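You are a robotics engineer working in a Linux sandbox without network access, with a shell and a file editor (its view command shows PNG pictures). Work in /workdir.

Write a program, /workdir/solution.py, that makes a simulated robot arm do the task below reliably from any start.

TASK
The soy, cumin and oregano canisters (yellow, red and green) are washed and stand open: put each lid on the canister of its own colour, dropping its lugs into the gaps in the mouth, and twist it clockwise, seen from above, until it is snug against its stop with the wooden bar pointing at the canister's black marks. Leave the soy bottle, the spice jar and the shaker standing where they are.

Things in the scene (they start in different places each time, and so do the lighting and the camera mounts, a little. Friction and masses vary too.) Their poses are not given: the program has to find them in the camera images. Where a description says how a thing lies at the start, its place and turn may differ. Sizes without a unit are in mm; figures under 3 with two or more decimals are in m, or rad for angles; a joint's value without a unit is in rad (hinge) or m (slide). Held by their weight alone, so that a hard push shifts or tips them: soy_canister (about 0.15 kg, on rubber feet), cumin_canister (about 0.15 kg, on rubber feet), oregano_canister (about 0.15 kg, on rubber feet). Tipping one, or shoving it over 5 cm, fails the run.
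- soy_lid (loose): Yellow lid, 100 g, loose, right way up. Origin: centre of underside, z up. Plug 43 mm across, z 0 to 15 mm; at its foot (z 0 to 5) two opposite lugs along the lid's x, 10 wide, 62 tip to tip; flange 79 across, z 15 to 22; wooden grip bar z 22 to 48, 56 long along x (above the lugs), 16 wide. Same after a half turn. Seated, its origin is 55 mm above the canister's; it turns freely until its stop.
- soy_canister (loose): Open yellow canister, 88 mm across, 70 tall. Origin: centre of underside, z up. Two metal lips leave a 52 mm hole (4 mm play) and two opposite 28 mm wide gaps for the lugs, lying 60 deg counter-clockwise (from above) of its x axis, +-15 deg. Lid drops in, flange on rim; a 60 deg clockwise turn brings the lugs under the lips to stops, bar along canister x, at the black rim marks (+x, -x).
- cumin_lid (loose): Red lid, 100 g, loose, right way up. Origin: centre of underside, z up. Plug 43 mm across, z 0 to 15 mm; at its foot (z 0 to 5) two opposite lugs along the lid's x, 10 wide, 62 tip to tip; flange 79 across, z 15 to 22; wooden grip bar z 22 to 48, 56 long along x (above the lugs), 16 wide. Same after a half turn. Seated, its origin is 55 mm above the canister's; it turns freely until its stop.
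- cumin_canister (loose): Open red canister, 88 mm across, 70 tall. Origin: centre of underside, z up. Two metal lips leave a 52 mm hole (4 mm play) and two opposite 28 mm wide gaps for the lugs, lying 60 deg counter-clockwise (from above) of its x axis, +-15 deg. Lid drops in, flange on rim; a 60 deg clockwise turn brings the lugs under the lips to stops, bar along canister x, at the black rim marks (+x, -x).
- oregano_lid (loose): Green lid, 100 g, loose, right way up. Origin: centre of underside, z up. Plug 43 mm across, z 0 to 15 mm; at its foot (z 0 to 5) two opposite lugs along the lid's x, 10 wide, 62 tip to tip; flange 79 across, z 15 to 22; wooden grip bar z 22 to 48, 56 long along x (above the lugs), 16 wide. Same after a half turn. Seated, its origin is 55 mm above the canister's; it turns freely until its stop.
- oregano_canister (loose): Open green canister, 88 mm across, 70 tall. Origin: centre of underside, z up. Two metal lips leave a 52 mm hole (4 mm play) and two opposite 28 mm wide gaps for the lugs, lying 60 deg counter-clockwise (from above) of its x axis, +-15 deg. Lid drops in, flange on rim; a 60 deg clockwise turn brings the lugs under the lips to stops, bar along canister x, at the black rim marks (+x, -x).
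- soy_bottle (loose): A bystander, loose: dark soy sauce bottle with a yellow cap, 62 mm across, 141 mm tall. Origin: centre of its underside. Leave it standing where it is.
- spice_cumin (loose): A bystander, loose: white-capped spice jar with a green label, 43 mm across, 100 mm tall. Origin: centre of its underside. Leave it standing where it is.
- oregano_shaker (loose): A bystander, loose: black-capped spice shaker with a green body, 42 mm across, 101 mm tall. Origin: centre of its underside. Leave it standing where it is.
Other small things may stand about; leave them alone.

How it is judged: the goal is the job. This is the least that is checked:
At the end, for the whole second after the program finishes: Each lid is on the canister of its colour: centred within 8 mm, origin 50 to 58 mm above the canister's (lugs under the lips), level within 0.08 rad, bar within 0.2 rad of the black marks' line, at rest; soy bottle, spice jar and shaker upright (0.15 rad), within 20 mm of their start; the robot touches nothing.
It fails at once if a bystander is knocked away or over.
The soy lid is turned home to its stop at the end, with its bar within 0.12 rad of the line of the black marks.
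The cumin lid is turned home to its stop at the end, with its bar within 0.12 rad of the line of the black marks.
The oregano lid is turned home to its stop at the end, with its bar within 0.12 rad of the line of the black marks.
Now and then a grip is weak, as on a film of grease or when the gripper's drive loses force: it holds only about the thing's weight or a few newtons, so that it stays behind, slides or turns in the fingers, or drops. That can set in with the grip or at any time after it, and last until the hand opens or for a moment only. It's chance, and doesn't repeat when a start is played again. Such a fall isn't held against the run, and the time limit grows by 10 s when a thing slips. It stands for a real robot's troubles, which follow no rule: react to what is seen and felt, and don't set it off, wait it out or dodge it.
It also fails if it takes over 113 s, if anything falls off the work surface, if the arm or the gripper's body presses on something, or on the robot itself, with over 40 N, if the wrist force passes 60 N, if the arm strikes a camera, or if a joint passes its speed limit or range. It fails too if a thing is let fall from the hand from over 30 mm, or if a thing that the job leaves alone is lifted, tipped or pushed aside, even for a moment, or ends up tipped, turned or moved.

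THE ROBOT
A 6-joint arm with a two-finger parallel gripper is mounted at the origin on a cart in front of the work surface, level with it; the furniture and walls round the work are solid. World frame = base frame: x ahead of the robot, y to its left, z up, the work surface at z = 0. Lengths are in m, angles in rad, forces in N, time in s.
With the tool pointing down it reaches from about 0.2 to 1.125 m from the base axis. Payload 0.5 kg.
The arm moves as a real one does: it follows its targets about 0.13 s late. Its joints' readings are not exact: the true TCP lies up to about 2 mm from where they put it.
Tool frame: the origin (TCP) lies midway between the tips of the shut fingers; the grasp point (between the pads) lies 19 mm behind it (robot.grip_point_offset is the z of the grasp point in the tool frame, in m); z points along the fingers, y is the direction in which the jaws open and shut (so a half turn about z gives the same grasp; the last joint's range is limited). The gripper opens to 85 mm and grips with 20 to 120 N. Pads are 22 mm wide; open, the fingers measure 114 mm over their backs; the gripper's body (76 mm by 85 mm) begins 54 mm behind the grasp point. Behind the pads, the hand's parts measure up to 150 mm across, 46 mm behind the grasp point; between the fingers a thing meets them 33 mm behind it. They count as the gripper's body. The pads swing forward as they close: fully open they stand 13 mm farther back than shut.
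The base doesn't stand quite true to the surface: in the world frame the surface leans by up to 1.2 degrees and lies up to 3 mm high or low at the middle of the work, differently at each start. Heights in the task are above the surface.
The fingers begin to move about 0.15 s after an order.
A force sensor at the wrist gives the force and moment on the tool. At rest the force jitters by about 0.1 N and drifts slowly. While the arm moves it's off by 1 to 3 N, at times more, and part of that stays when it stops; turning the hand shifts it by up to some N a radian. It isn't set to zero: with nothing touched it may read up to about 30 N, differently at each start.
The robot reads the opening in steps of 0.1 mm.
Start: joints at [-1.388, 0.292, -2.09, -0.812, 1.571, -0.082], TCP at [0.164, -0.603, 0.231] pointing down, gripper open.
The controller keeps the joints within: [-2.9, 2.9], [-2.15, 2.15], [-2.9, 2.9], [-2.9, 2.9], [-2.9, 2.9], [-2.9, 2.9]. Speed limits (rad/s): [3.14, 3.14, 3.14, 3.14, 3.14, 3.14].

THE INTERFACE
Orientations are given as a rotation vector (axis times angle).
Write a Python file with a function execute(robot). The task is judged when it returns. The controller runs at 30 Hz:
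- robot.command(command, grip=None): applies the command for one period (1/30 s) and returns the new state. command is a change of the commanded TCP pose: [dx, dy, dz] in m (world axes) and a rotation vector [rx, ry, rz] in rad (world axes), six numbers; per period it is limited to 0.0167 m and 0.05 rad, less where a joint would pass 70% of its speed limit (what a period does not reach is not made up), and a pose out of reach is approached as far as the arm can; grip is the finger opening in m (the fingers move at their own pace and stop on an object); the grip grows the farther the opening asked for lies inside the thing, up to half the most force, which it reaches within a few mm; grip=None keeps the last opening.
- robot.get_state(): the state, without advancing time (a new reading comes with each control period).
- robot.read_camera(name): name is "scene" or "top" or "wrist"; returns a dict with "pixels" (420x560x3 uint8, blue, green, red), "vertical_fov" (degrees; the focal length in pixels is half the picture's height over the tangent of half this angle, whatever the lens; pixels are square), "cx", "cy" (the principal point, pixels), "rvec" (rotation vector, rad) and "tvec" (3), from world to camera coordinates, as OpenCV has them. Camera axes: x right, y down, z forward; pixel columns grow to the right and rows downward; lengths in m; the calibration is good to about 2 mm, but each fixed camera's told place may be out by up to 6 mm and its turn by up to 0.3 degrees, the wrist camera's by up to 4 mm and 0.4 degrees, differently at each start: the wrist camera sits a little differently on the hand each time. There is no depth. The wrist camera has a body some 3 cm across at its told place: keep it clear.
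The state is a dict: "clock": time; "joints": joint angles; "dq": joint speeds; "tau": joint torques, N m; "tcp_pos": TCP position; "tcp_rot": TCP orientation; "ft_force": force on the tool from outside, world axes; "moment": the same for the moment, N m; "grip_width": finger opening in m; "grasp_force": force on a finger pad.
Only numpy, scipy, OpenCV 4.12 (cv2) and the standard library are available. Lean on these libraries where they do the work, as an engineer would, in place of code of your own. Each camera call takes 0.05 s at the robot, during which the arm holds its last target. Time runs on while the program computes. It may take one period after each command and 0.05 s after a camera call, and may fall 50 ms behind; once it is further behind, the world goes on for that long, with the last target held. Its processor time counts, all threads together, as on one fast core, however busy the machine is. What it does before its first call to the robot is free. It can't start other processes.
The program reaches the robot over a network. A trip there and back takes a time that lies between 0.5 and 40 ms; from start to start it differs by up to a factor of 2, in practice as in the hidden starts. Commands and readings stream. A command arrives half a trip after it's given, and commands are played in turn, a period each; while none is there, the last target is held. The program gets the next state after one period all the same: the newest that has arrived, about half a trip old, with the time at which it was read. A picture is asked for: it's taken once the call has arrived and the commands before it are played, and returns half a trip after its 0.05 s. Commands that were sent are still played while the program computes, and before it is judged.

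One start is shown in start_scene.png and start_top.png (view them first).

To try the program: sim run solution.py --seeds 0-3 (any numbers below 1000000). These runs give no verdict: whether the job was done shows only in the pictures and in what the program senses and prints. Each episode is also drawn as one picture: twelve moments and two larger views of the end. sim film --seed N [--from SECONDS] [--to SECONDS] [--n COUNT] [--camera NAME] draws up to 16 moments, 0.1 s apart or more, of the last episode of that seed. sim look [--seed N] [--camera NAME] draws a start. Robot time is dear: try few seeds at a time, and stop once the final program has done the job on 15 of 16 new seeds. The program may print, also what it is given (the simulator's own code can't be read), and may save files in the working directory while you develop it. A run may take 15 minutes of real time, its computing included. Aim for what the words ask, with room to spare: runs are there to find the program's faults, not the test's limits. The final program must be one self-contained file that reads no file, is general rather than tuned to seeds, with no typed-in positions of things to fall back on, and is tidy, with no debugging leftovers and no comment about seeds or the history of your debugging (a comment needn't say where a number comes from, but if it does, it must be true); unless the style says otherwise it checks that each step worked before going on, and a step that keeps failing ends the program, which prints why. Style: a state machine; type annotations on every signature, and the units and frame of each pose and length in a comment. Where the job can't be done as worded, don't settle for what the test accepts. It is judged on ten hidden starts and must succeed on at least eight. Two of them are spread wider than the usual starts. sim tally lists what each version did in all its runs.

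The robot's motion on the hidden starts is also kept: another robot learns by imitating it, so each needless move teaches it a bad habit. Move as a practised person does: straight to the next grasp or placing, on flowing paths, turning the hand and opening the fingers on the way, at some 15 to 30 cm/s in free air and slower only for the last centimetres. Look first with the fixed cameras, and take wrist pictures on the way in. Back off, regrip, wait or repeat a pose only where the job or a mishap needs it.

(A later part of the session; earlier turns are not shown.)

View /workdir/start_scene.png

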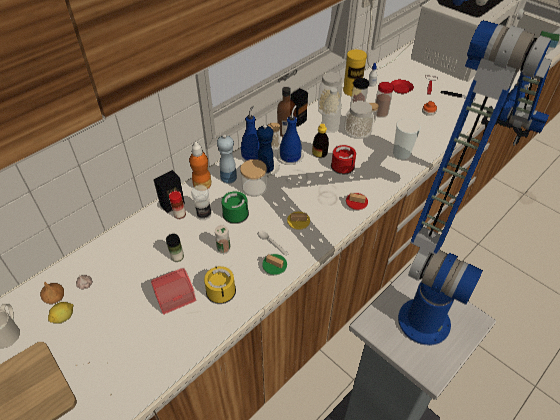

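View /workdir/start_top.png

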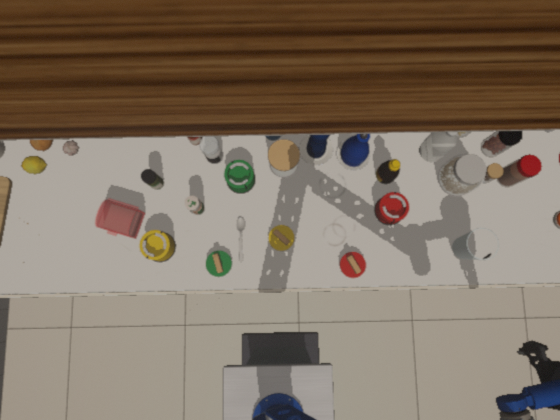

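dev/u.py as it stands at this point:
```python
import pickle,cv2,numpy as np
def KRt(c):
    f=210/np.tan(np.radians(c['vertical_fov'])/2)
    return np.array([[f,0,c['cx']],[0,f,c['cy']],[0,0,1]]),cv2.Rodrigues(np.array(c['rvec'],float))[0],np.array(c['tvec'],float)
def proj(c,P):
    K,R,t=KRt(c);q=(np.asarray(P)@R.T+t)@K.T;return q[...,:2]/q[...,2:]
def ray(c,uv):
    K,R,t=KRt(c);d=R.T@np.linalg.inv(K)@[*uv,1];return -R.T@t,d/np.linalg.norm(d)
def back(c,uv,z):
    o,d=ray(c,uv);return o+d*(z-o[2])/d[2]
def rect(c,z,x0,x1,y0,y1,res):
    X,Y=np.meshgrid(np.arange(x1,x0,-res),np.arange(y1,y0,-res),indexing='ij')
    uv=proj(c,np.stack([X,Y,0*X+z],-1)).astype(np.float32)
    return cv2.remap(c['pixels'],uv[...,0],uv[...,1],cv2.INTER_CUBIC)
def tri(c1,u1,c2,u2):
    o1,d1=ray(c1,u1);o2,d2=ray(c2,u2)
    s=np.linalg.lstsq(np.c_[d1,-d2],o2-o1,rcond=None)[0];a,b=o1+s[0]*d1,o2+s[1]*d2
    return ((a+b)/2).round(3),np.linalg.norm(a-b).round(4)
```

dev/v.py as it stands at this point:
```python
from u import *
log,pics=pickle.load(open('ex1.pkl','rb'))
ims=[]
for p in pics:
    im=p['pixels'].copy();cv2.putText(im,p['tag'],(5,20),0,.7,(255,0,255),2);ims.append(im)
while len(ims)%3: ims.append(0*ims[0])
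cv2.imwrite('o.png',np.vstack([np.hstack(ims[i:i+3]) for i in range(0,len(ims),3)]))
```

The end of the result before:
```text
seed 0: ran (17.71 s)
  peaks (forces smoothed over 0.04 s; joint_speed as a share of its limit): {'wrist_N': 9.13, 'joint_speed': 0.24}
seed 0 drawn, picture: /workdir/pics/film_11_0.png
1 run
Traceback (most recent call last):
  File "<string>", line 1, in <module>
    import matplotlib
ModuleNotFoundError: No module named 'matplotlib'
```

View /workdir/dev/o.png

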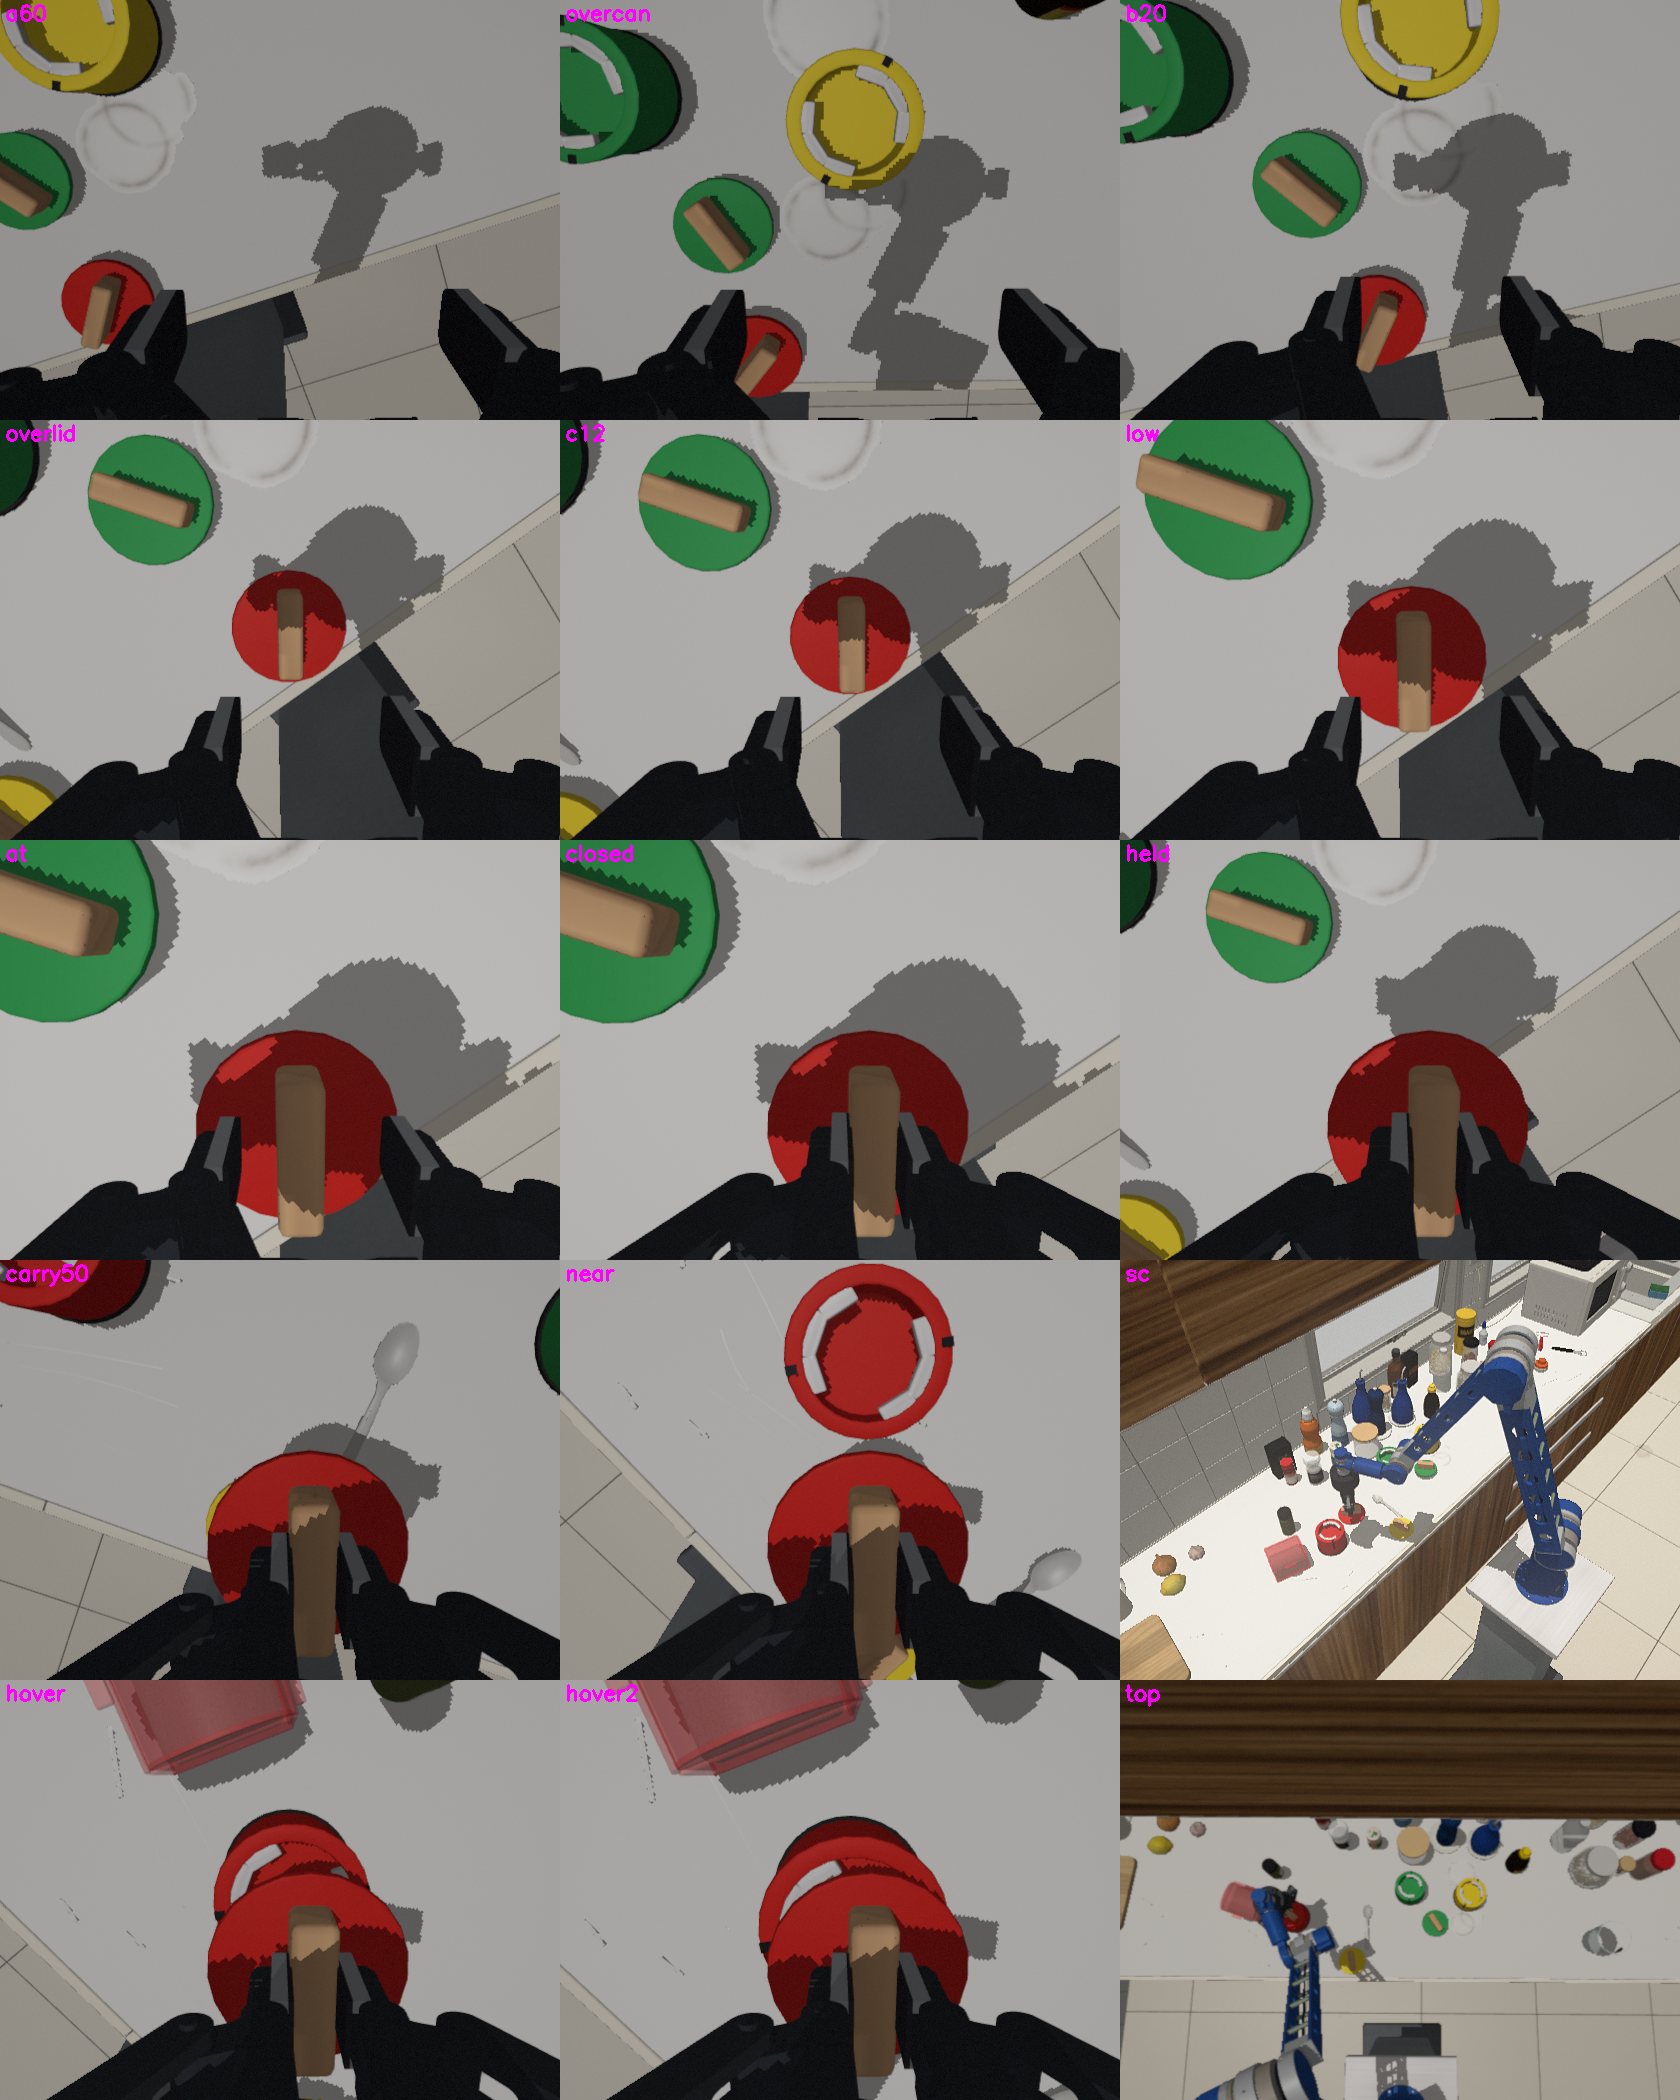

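```bash
cd /workdir/dev; cat > v.py <<'E'
from u import *
from scipy.spatial.transform import Rotation as Rot
np.set_printoptions(precision=3,suppress=True,linewidth=200)
log,pics=pickle.load(open('ex1.pkl','rb'))
for i,l in enumerate(log):
    if i%6==0 or l['tag']=='close': print(i,l['tag'],round(l['clock'],3),(l['tcp_pos']-l['cmd'])*1000,(Rot.from_rotvec(l['tcp_rot'])*Rot.from_rotvec(l['cr']).inv()).as_rotvec()*1000,l['ft_force'],l['moment'],round(l['grip_width'],4),round(l['grasp_force'],1))
for p in pics:
    K,R,t=KRt(p);s=p['after'];Rt=Rot.from_rotvec(s['tcp_rot']).as_matrix()
    print(p['tag'],p['state']['clock'],s['clock'],Rt.T@(-R.T@t-s['tcp_pos'])*1000,s['joints'])
P={p['tag']:p for p in pics}
a=rect(P['near'],.07,.549-.06,.549+.06,.318-.06,.318+.06,.0002)
b=rect(P['overcan'],.07,.614-.06,.614+.06,-.203-.06,-.203+.06,.0002)
c=rect(P['low'],.022,.412-.06,.412+.06,-.122-.06,-.122+.06,.0002)
d=rect(P['hover'],.07,.549-.06,.549+.06,.318-.06,.318+.06,.0002)
cv2.imwrite('o.png',np.vstack([np.hstack([x[:600,:600] for x in r]) for r in ((a,b),(c,d))]))
E
python3 v.py
```

View /workdir/dev/o.png

View /workdir/pics/film_11_0.png

```text
0 wait 0.033 [-0.001  0.006 -0.007] [ 0.016  0.002 -0.008] [ 2.655  4.377 -7.4  ] [ 0.132 -0.023  0.019] 0.0854 0.0
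6 wait 0.233 [ 0.001  0.008 -0.008] [ 0.017  0.    -0.008] [ 2.359  4.312 -7.412] [0.145 0.004 0.032] 0.0854 0.0
12 a 0.433 [-2.609 -2.648  0.196] [ 0.015  0.014 -8.604] [ 2.388  4.249 -7.34 ] [ 0.144 -0.01   0.037] 0.0854 0.0
18 a 0.633 [ -9.891 -10.79   -0.392] [  1.58    0.4   -31.018] [ 1.634  4.749 -8.011] [0.139 0.004 0.064] 0.0854 0.0
24 a 0.833 [-14.437 -15.421   0.876] [ -0.077   0.063 -47.031] [ 0.591  3.676 -6.993] [0.13  0.01  0.064] 0.0854 0.0
30 a 1.033 [-18.019 -19.425   2.35 ] [ -1.954  -0.513 -60.036] [ 2.323  5.114 -6.393] [ 0.135 -0.004  0.038] 0.0854 0.0
36 a 1.233 [-21.227 -22.771   2.908] [ -2.301  -0.78  -71.012] [ 2.017  4.796 -7.718] [0.113 0.012 0.02 ] 0.0854 0.0
42 a 1.433 [-23.663 -25.199   3.173] [ -2.313  -1.001 -78.976] [ 2.422  3.145 -8.029] [0.121 0.019 0.029] 0.0854 0.0
48 a 1.633 [-25.101 -26.554   3.338] [ -2.27   -1.25  -83.439] [ 2.196  4.389 -5.968] [0.106 0.008 0.046] 0.0854 0.0
54 a 1.833 [-25.494 -26.816   3.422] [ -2.17   -1.518 -84.29 ] [ 1.739  4.791 -7.54 ] [ 0.106 -0.018  0.032] 0.0854 0.0
60 a 2.033 [-24.904 -25.887   6.397] [ -5.848  -5.729 -81.549] [ 3.268  4.924 -7.165] [0.115 0.008 0.019] 0.0854 0.0
66 a 2.233 [-26.249 -21.24    6.027] [ -3.779  -4.527 -75.177] [ 1.265  5.153 -7.107] [0.132 0.001 0.009] 0.0854 0.0
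72 a 2.483 [-21.416 -15.783   5.822] [ -3.472  -5.076 -57.322] [ 0.661  3.53  -8.046] [ 0.056  0.014 -0.005] 0.0854 0.0
78 a 2.683 [-19.512 -14.669   6.22 ] [ -4.125  -7.284 -51.792] [ 1.313  4.326 -8.478] [ 0.083 -0.001  0.009] 0.0854 0.0
84 a 2.883 [-13.286 -10.341   5.813] [ -4.302  -8.682 -35.294] [ 1.839  3.269 -7.207] [ 0.102 -0.027  0.001] 0.0854 0.0
90 a 3.083 [-5.486 -5.218  2.932] [ -1.613  -5.008 -15.878] [ 2.457  5.236 -7.08 ] [ 0.089 -0.06   0.001] 0.0854 0.0
96 wait 3.283 [-0.404 -0.969  1.176] [-0.442 -2.759 -1.013] [ 1.528  3.984 -7.297] [ 0.073 -0.035  0.009] 0.0854 0.0
102 wait 3.483 [-0.048 -0.939  1.036] [-0.306 -2.428 -0.221] [ 1.117  4.078 -7.257] [ 0.054 -0.004 -0.004] 0.0854 0.0
108 b 3.742 [ 4.391 -3.269  2.283] [-0.36  -2.506 18.085] [ 0.988  3.913 -7.382] [ 0.079 -0.007 -0.008] 0.0854 0.0
114 b 3.942 [15.228 -8.981  1.711] [ 1.949  2.273 55.264] [ 1.116  4.62  -8.751] [ 0.068 -0.04   0.015] 0.0615 0.0
120 b 4.142 [ 20.849 -11.741   2.277] [ 2.964  4.213 81.619] [ 1.896  2.323 -8.011] [ 0.085 -0.043  0.016] 0.05 0.0
126 b 4.392 [16.853 -9.492  1.352] [ 3.73   5.91  70.432] [ 0.53   5.265 -7.973] [0.093 0.001 0.011] 0.05 0.0
132 b 4.592 [ 20.594 -11.331   2.849] [ 2.851  4.103 81.085] [ 2.249  4.184 -8.547] [ 0.107 -0.016  0.014] 0.05 0.0
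138 b 4.792 [14.402 -7.99   1.368] [ 3.139  4.923 57.325] [ 1.036  4.257 -8.071] [0.116 0.04  0.011] 0.05 0.0
144 wait 4.992 [ 4.418 -2.693 -1.057] [ 3.062  5.085 15.808] [ 2.226  4.43  -7.567] [0.117 0.009 0.003] 0.05 0.0
150 wait 5.192 [ 1.197 -0.987 -0.041] [0.972 0.379 1.315] [ 1.434  3.66  -7.372] [0.101 0.012 0.014] 0.05 0.0
156 c 5.45 [ 0.499 -0.909  1.495] [-1.258 -2.012  0.074] [ 1.675  4.269 -7.34 ] [ 0.116 -0.002  0.021] 0.05 0.0
162 c 5.65 [ 1.444 -1.322 14.831] [ -5.771 -11.828   0.089] [ 1.276  4.42  -6.35 ] [0.106 0.01  0.029] 0.05 0.0
168 c 5.9 [ 1.068 -1.157 14.977] [-4.85  -9.692  0.087] [ 1.754  2.965 -7.229] [0.102 0.02  0.027] 0.05 0.0
174 c 6.1 [ 1.51  -1.344 17.933] [ -5.281 -10.676   0.098] [ 2.178  5.126 -7.191] [0.115 0.01  0.027] 0.05 0.0
180 wait 6.3 [ 0.93  -1.095  7.437] [-3.864 -7.421  0.095] [ 1.114  3.887 -7.698] [0.119 0.    0.038] 0.05 0.0
186 wait 6.5 [ 0.602 -0.953  2.585] [-2.662 -4.63   0.098] [ 1.585  4.436 -7.349] [ 0.129 -0.006  0.02 ] 0.05 0.0
192 d 6.758 [ 0.351 -0.933  1.847] [-2.378 -2.975  0.1  ] [ 1.665  4.612 -7.207] [ 0.108 -0.001  0.038] 0.05 0.0
198 d 6.958 [ 0.502 -0.997  7.244] [-2.622 -3.548  0.104] [ 1.306  4.34  -6.802] [0.104 0.005 0.02 ] 0.05 0.0
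204 d 7.158 [ 0.394 -0.948 11.17 ] [-2.345 -2.901  0.106] [ 2.142  5.417 -5.832] [ 0.134 -0.013  0.021] 0.05 0.0
210 d 7.358 [ 0.17  -0.853 11.558] [-1.809 -1.678  0.109] [ 2.067  4.351 -6.944] [0.105 0.003 0.03 ] 0.05 0.0
216 d 7.558 [-0.034 -0.766  8.575] [-1.413 -0.757  0.1  ] [ 2.178  5.046 -7.713] [0.12  0.015 0.031] 0.05 0.0
222 wait 7.758 [-0.169 -0.711  2.502] [-1.209 -0.285  0.093] [ 1.833  4.865 -7.504] [ 0.117 -0.021  0.039] 0.05 0.0
228 wait 7.958 [ 0.103 -0.823  1.135] [-1.797 -1.652  0.105] [ 1.963  4.55  -7.386] [ 0.112 -0.028  0.03 ] 0.05 0.0
234 close 8.208 [ 0.173 -0.854  1.191] [-1.942 -1.982  0.104] [ 2.039  4.592 -7.283] [ 0.112 -0.018  0.02 ] 0.05 0.0
235 close 8.242 [ 0.174 -0.854  1.188] [-1.938 -1.98   0.102] [ 2.006  4.583 -7.281] [0.128 0.    0.019] 0.05 0.0
236 close 8.275 [ 0.169 -0.851  1.186] [-1.935 -1.967  0.109] [ 2.123  4.607 -7.451] [ 0.109 -0.011  0.032] 0.05 0.0
237 close 8.308 [ 0.17  -0.854  1.188] [-1.941 -1.974  0.1  ] [ 1.993  4.529 -7.326] [ 0.12  -0.015  0.023] 0.05 0.0
238 close 8.342 [ 0.174 -0.853  1.189] [-1.941 -1.982  0.1  ] [ 1.989  4.581 -7.252] [ 0.118 -0.02   0.027] 0.0486 0.0
239 close 8.375 [ 0.166 -0.851  1.183] [-1.932 -1.958  0.107] [ 2.108  4.526 -7.655] [ 0.121 -0.013  0.039] 0.0442 0.0
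240 close 8.408 [ 0.17  -0.853  1.186] [-1.935 -1.971  0.1  ] [ 1.998  4.488 -7.383] [ 0.129 -0.002  0.027] 0.0392 0.0
241 close 8.442 [ 0.167 -0.85   1.186] [-1.93  -1.968  0.102] [ 1.913  4.607 -7.413] [ 0.116 -0.008  0.02 ] 0.0343 0.0
242 close 8.475 [ 0.174 -0.855  1.188] [-1.942 -1.978  0.105] [ 2.066  4.511 -7.322] [ 0.109 -0.005  0.019] 0.0292 0.0
243 close 8.508 [ 0.224 -0.795  1.203] [-1.665 -2.209  0.106] [ 2.966  6.989 -6.706] [ 0.397 -0.248  0.035] 0.0243 0.7
244 close 8.542 [ 0.211 -0.872  1.213] [-1.996 -2.145  0.092] [ 2.037  4.131 -7.373] [ 0.088 -0.014  0.023] 0.0192 0.0
245 close 8.575 [ 0.353 -0.923  1.421] [-2.271 -3.034 -0.08 ] [0.273 5.203 3.756] [0.455 0.322 0.049] 0.0147 53.3
246 close 8.608 [ 0.495 -1.013  1.459] [-2.555 -3.587 -0.137] [ 1.011  4.202 -3.864] [0.304 0.164 0.029] 0.0146 60.0
247 close 8.642 [ 0.507 -1.014  1.464] [-2.612 -3.587 -0.099] [ 0.841  4.041 -3.732] [0.219 0.204 0.04 ] 0.0146 60.0
248 close 8.675 [ 0.494 -1.     1.464] [-2.643 -3.558 -0.063] [ 0.946  4.212 -4.061] [0.173 0.183 0.04 ] 0.0146 59.9
249 close 8.708 [ 0.49  -0.996  1.466] [-2.657 -3.557 -0.056] [ 1.014  4.205 -3.889] [0.146 0.171 0.021] 0.0146 59.9
250 close 8.742 [ 0.493 -0.998  1.464] [-2.65  -3.561 -0.067] [ 0.957  4.253 -3.708] [0.154 0.191 0.027] 0.0146 59.9
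251 close 8.775 [ 0.499 -1.004  1.465] [-2.658 -3.572 -0.069] [ 1.173  4.288 -3.745] [0.174 0.181 0.034] 0.0146 59.9
252 close 8.808 [ 0.493 -1.002  1.463] [-2.653 -3.561 -0.062] [ 0.965  4.276 -3.642] [0.152 0.175 0.027] 0.0146 59.9
253 close 8.842 [ 0.493 -1.     1.464] [-2.647 -3.564 -0.067] [ 0.977  4.317 -3.661] [0.159 0.187 0.027] 0.0146 59.9
254 close 8.875 [ 0.494 -1.002  1.464] [-2.652 -3.564 -0.072] [ 0.964  4.23  -3.812] [0.165 0.168 0.027] 0.0146 59.9
255 close 8.908 [ 0.499 -1.     1.468] [-2.654 -3.58  -0.058] [ 0.941  4.263 -3.657] [0.183 0.172 0.017] 0.0146 59.9
256 close 8.942 [ 0.491 -1.002  1.463] [-2.646 -3.557 -0.075] [ 1.062  4.295 -3.72 ] [0.163 0.182 0.047] 0.0146 59.9
257 close 8.975 [ 0.497 -1.002  1.468] [-2.652 -3.578 -0.071] [ 1.023  4.184 -3.728] [0.166 0.168 0.033] 0.0146 59.9
258 close 9.008 [ 0.494 -1.003  1.464] [-2.65  -3.566 -0.069] [ 0.949  4.361 -3.7  ] [0.161 0.186 0.027] 0.0146 59.9
259 close 9.042 [ 0.492 -0.999  1.465] [-2.644 -3.567 -0.067] [ 0.969  4.357 -3.658] [0.168 0.193 0.037] 0.0146 59.9
260 close 9.075 [ 0.494 -1.     1.465] [-2.647 -3.567 -0.069] [ 0.984  4.322 -3.665] [0.146 0.187 0.02 ] 0.0146 59.9
261 close 9.108 [ 0.497 -1.001  1.465] [-2.651 -3.574 -0.067] [ 0.901  4.282 -3.666] [0.152 0.179 0.046] 0.0146 59.9
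262 close 9.142 [ 0.494 -0.996  1.466] [-2.643 -3.569 -0.061] [ 0.953  4.431 -3.6  ] [0.173 0.179 0.043] 0.0146 59.9
263 close 9.175 [ 0.489 -0.999  1.466] [-2.647 -3.562 -0.067] [ 0.927  4.289 -3.602] [0.158 0.193 0.024] 0.0146 59.9
264 up 9.267 [ 0.491 -0.999  1.04 ] [-2.647 -3.559 -0.07 ] [ 1.117  4.321 -3.41 ] [0.169 0.17  0.026] 0.0146 59.9
270 up 9.467 [ -2.209   0.169 -15.231] [ 2.811  9.02  -0.083] [ 1.833  3.804 -9.446] [ 0.105 -0.011  0.001] 0.0146 59.2
276 up 9.667 [ -4.755   1.275 -26.214] [ 5.356 14.884 -0.077] [ 2.323  3.431 -7.599] [ 0.092 -0.035  0.026] 0.0146 59.3
282 up 9.867 [ -6.224   1.912 -28.783] [ 6.231 16.913 -0.066] [ 1.199  4.279 -8.713] [ 0.09  -0.017  0.013] 0.0146 59.3
288 up 10.067 [ -5.588   1.64  -22.772] [ 5.292 14.732 -0.068] [ 2.107  5.38  -9.09 ] [ 0.117 -0.031  0.03 ] 0.0146 59.3
294 wait 10.267 [-5.059  1.413 -9.098] [ 4.126 12.05  -0.059] [ 0.929  4.105 -8.459] [ 0.09  -0.013  0.018] 0.0146 59.3
300 wait 10.467 [-2.433  0.275 -2.232] [ 1.368  5.666 -0.071] [ 2.222  4.989 -8.521] [ 0.123 -0.015  0.021] 0.0146 59.3
306 wait 10.667 [-0.813 -0.431 -0.199] [-0.498  1.357 -0.081] [ 2.19   4.219 -7.933] [0.108 0.005 0.017] 0.0146 59.3
312 carry 10.917 [-0.757 -3.771  0.923] [ -1.635  -1.252 -12.349] [ 1.995  4.202 -8.3  ] [ 0.103 -0.001  0.018] 0.0146 59.3
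318 carry 11.117 [ -1.954 -11.663   1.332] [ -1.939  -2.199 -42.31 ] [ 0.864  3.052 -8.847] [0.082 0.019 0.005] 0.0146 59.3
324 carry 11.317 [ -2.807 -18.088   1.627] [ -2.001  -2.977 -66.682] [ 0.947  3.048 -8.182] [ 0.059 -0.005  0.01 ] 0.0146 59.3
330 carry 11.517 [ -5.007 -22.757   1.635] [ -1.745  -3.144 -86.689] [ 1.082  3.562 -9.869] [ 0.097  0.024 -0.007] 0.0146 59.3
336 carry 11.717 [ -5.578 -26.587   4.158] [  -2.181   -9.324 -101.275] [ 1.435  2.534 -7.766] [ 0.092 -0.022  0.008] 0.0146 59.3
342 carry 11.917 [ -5.755 -28.905   5.935] [  -1.267  -13.399 -109.974] [ 3.126  3.556 -7.185] [ 0.095 -0.012  0.005] 0.0146 59.3
348 carry 12.117 [ -5.958 -29.664   6.215] [   0.166  -13.67  -112.79 ] [ 1.818  3.174 -7.969] [ 0.086 -0.03  -0.005] 0.0146 59.3
354 carry 12.317 [ -5.848 -28.893   6.435] [   1.484  -13.566 -109.721] [ 1.821  4.391 -8.82 ] [ 0.077 -0.053  0.001] 0.0146 59.3
360 carry 12.567 [ -3.76  -19.455   6.815] [  3.4   -13.773 -75.291] [ 1.299  5.884 -8.19 ] [ 0.072 -0.056 -0.026] 0.0146 59.3
366 carry 12.767 [ -4.835 -22.359   6.81 ] [  3.981 -12.593 -84.608] [ 0.48   3.636 -8.168] [ 0.062 -0.047 -0.003] 0.0146 59.3
372 carry 12.967 [ -3.678 -17.305   7.066] [  4.632 -12.559 -65.669] [ 2.299  3.297 -7.053] [ 0.063 -0.063 -0.018] 0.0146 59.3
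378 carry 13.167 [ -2.207 -10.394   6.364] [  4.855 -10.781 -39.249] [ 0.934  3.511 -7.634] [ 0.088 -0.073 -0.028] 0.0146 59.3
384 wait 13.367 [-0.424 -2.739  3.015] [ 2.968 -4.992 -8.789] [ 1.43   3.859 -8.633] [ 0.083 -0.07  -0.02 ] 0.0146 59.3
390 wait 13.567 [-0.04  -1.046  1.308] [ 1.77  -2.032 -0.437] [ 0.854  3.665 -8.398] [ 0.076 -0.084 -0.029] 0.0146 59.3
396 e 13.875 [-0.116 -1.213  1.12 ] [ 1.663 -1.782 -0.073] [ 1.13   3.458 -8.271] [ 0.064 -0.068 -0.044] 0.0146 59.3
402 e 14.075 [-6.773 -7.79   1.091] [ 1.75  -1.229  1.553] [ 1.184  3.498 -7.608] [ 0.031 -0.054 -0.025] 0.0146 59.3
408 e 14.275 [-10.273 -11.323   1.331] [ 2.092 -1.934  0.621] [ 1.236  2.589 -8.569] [ 0.065 -0.084 -0.03 ] 0.0146 59.3
414 e 14.475 [-8.617 -9.522  1.211] [ 2.187 -2.034  0.612] [ 1.58   3.509 -8.14 ] [ 0.071 -0.108 -0.022] 0.0146 59.3
420 wait 14.675 [-1.896 -2.768  1.071] [ 2.217 -2.023  0.675] [ 1.883  3.925 -8.694] [ 0.102 -0.135 -0.025] 0.0146 59.3
426 wait 14.875 [-0.143 -0.888  0.921] [ 1.87  -1.296  0.248] [ 1.449  3.262 -8.505] [ 0.065 -0.091 -0.047] 0.0146 59.3
432 f 15.133 [-0.17  -0.904  1.127] [ 1.803 -1.156  0.09 ] [ 1.441  3.354 -8.433] [ 0.054 -0.085 -0.008] 0.0146 59.3
438 f 15.333 [ 0.139 -0.751  7.856] [ 1.344 -0.196  0.095] [ 0.88   3.395 -8.862] [ 0.052 -0.074 -0.029] 0.0146 59.3
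444 f 15.533 [ 3.315  0.751 13.508] [ 4.479 -6.811  0.089] [ 1.258  2.958 -8.239] [ 0.046 -0.108 -0.017] 0.0146 59.3
450 f 15.733 [ 1.029 -0.328  9.852] [ 2.369 -2.35   0.1  ] [ 2.71   3.568 -8.086] [ 0.059 -0.114 -0.034] 0.0146 59.3
456 wait 15.933 [ 0.12  -0.761  2.802] [ 1.561 -0.641  0.092] [ 1.479  3.793 -9.018] [ 0.098 -0.078 -0.032] 0.0146 59.3
462 wait 16.133 [ 0.241 -0.708  1.163] [ 2.048 -1.68   0.088] [ 1.408  3.649 -8.299] [ 0.075 -0.083 -0.015] 0.0146 59.3
a60 2.3 2.35 [  61.944    4.693 -143.19 ] [-0.653  0.215 -2.273 -0.923  1.571 -0.351]
overcan 3.55 3.6083 [  67.56    -8.73  -142.604] [-0.431  0.299 -2.182 -0.912  1.572 -0.431]
b20 4.275 4.325 [  76.347   -9.13  -144.892] [-0.423  0.246 -2.342 -1.011  1.572 -0.141]
overlid 5.3583 5.4167 [  67.732   -8.766 -142.47 ] [-0.408  0.168 -2.554 -1.153  1.571  0.242]
c12 5.8167 5.8667 [  67.63    -8.737 -148.699] [-0.408  0.238 -2.576 -1.256  1.57   0.242]
low 6.6667 6.725 [  67.597   -8.721 -142.831] [-0.408  0.393 -2.603 -1.429  1.57   0.242]
at 8.125 8.175 [  67.576   -8.713 -142.624] [-0.408  0.607 -2.618 -1.656  1.57   0.242]
closed 9.175 9.2333 [  67.579   -8.717 -142.627] [-0.408  0.607 -2.618 -1.658  1.57   0.242]
held 10.7333 10.7833 [  67.494   -8.695 -142.329] [-0.408  0.169 -2.555 -1.154  1.57   0.242]
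carry50 12.45 12.5 [  61.143    2.858 -142.582] [ 0.207  0.242 -2.419 -1.104  1.57  -0.228]
near 13.7333 13.7917 [  67.552   -8.735 -142.62 ] [ 0.403  0.339 -2.27  -1.04   1.572 -0.497]
sc 13.7333 13.8417 [  -46.513  -881.642 -1138.565] [ 0.403  0.339 -2.27  -1.04   1.572 -0.497]
hover 15.0417 15.1 [  67.58    -8.716 -142.629] [ 0.443  0.418 -2.125 -0.974  1.572 -0.457]
hover2 16.3 16.35 [  67.58    -8.719 -142.623] [ 0.443  0.5   -2.147 -1.078  1.572 -0.457]
top 16.3 16.4083 [ -370.805    68.822 -1242.539] [ 0.443  0.5   -2.147 -1.078  1.572 -0.457]
```

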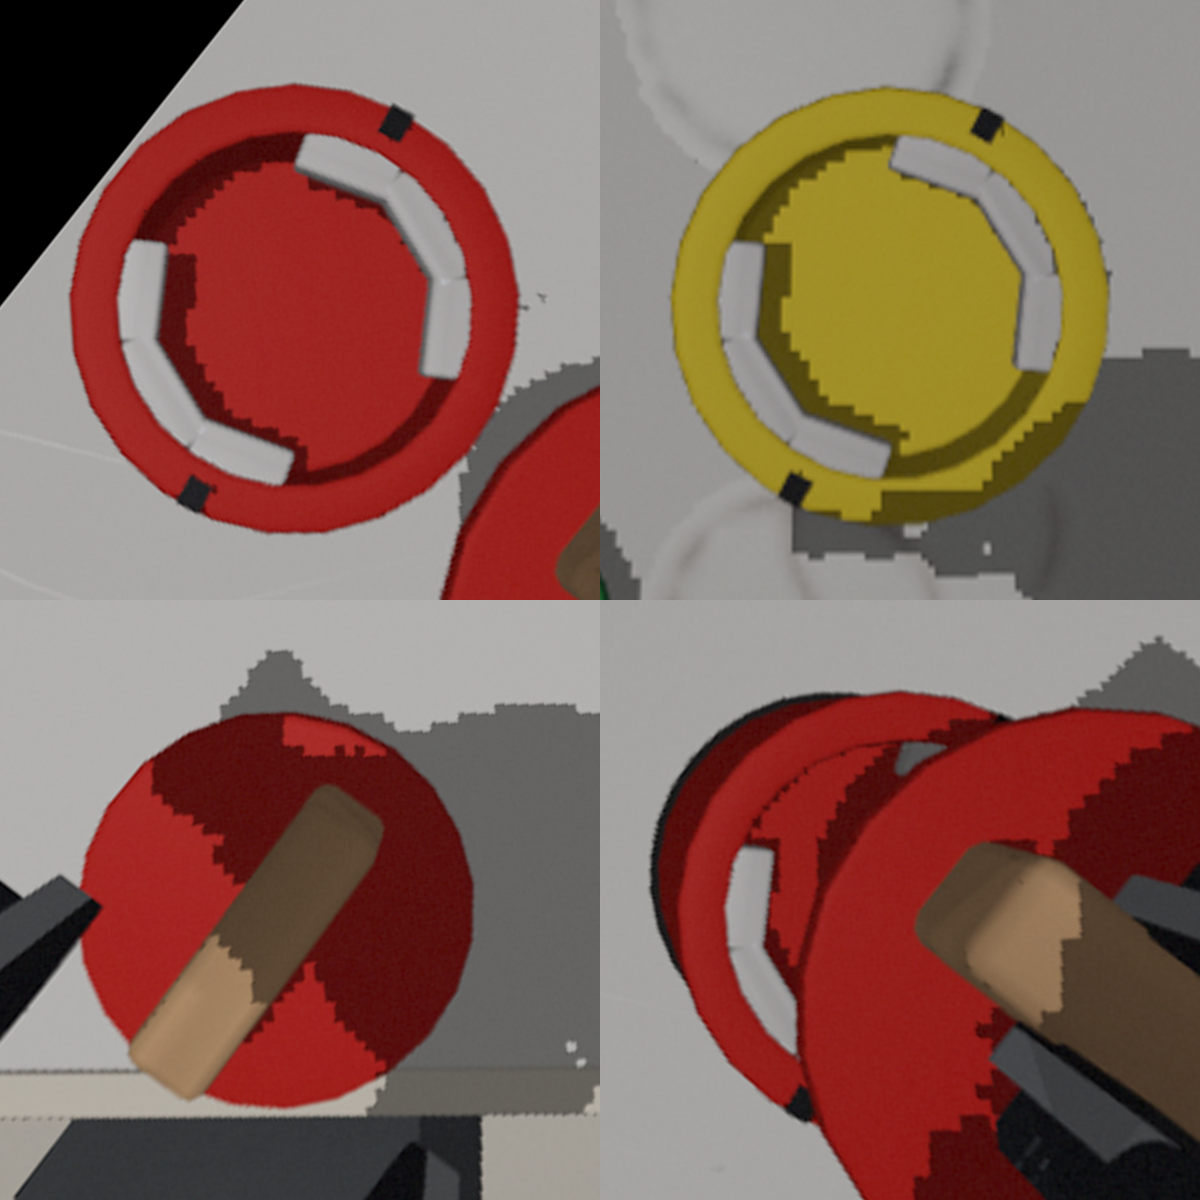

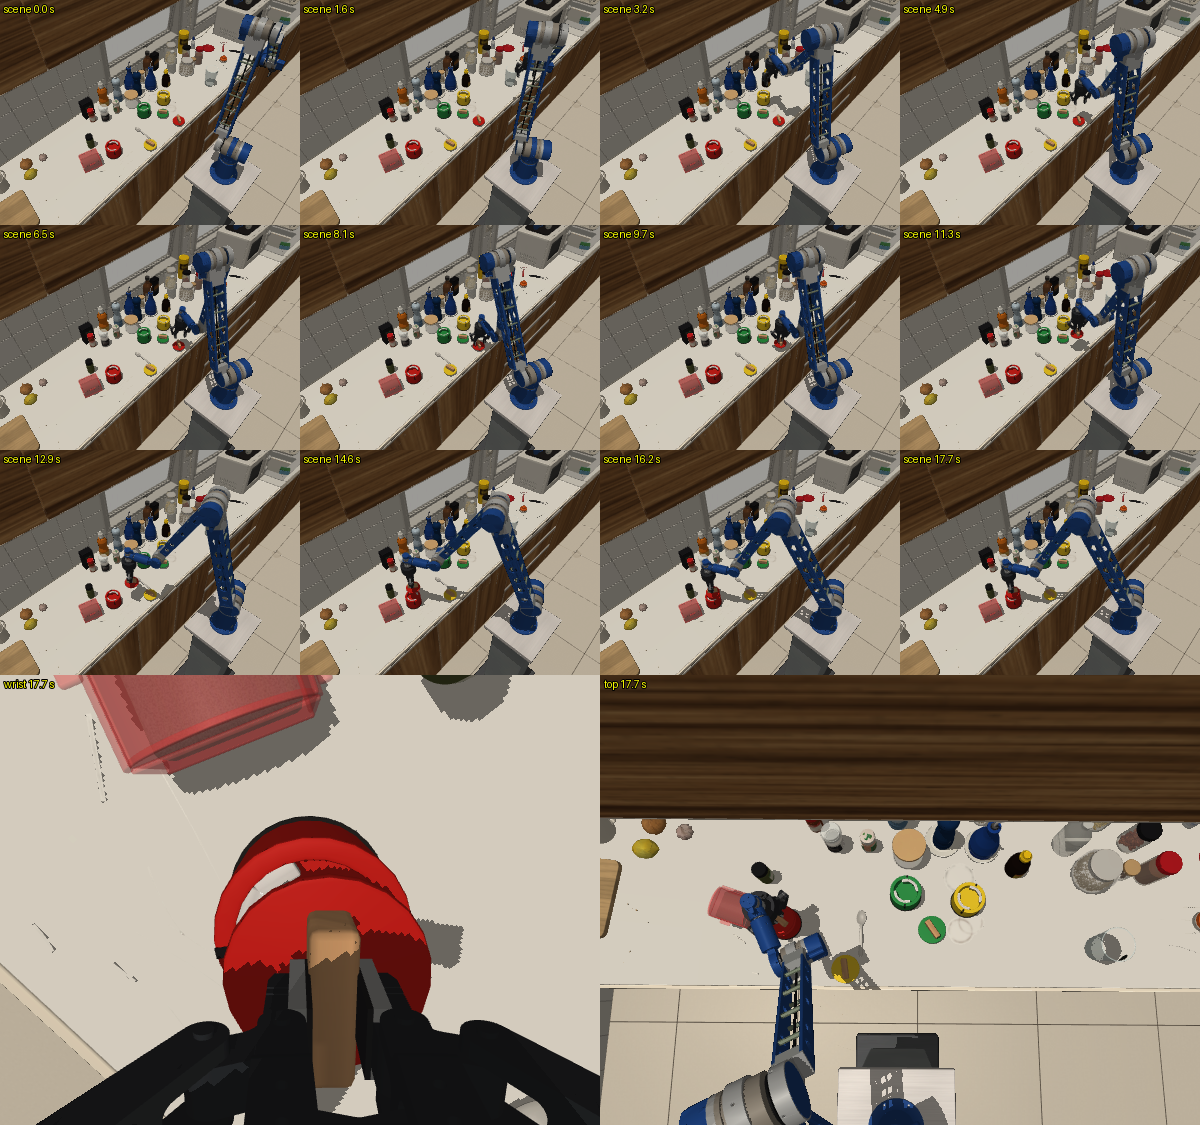

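```bash
cd /workdir/dev; cat > v.py <<'E'
from u import *
ims=[]
for i in range(10):
    d=pickle.load(open(f'fix{i}.pkl','rb'));c=d['wrist'];s=d['state']
    Rt=cv2.Rodrigues(s['tcp_rot'])[0]
    im=cv2.resize((255*(c['pixels'][260:380,100:500]/255)**.6).astype(np.uint8),None,fx=2,fy=2,interpolation=cv2.INTER_CUBIC)
    for y in(-1,1):
      for x in (-.011,.011):
        uv=proj(c,s['tcp_pos']+Rt@[x,y*s['grip_width']/2,-.013]);cv2.circle(im,tuple(((uv-[100,260])*2+.5).astype(int)),2,(0,0,255),-1)
    ims.append(im)
cv2.imwrite('o.png',np.vstack([np.hstack(ims[i:i+2]) for i in range(0,10,2)]))
cv2.imwrite('o2.png',np.vstack([np.hstack([pickle.load(open(f'fix{i}.pkl','rb'))['wrist']['pixels'] for i in r]) for r in ((1,3,4),(6,7,8))]))
E
python3 v.py
```

View /workdir/dev/o.png

View /workdir/dev/o2.png

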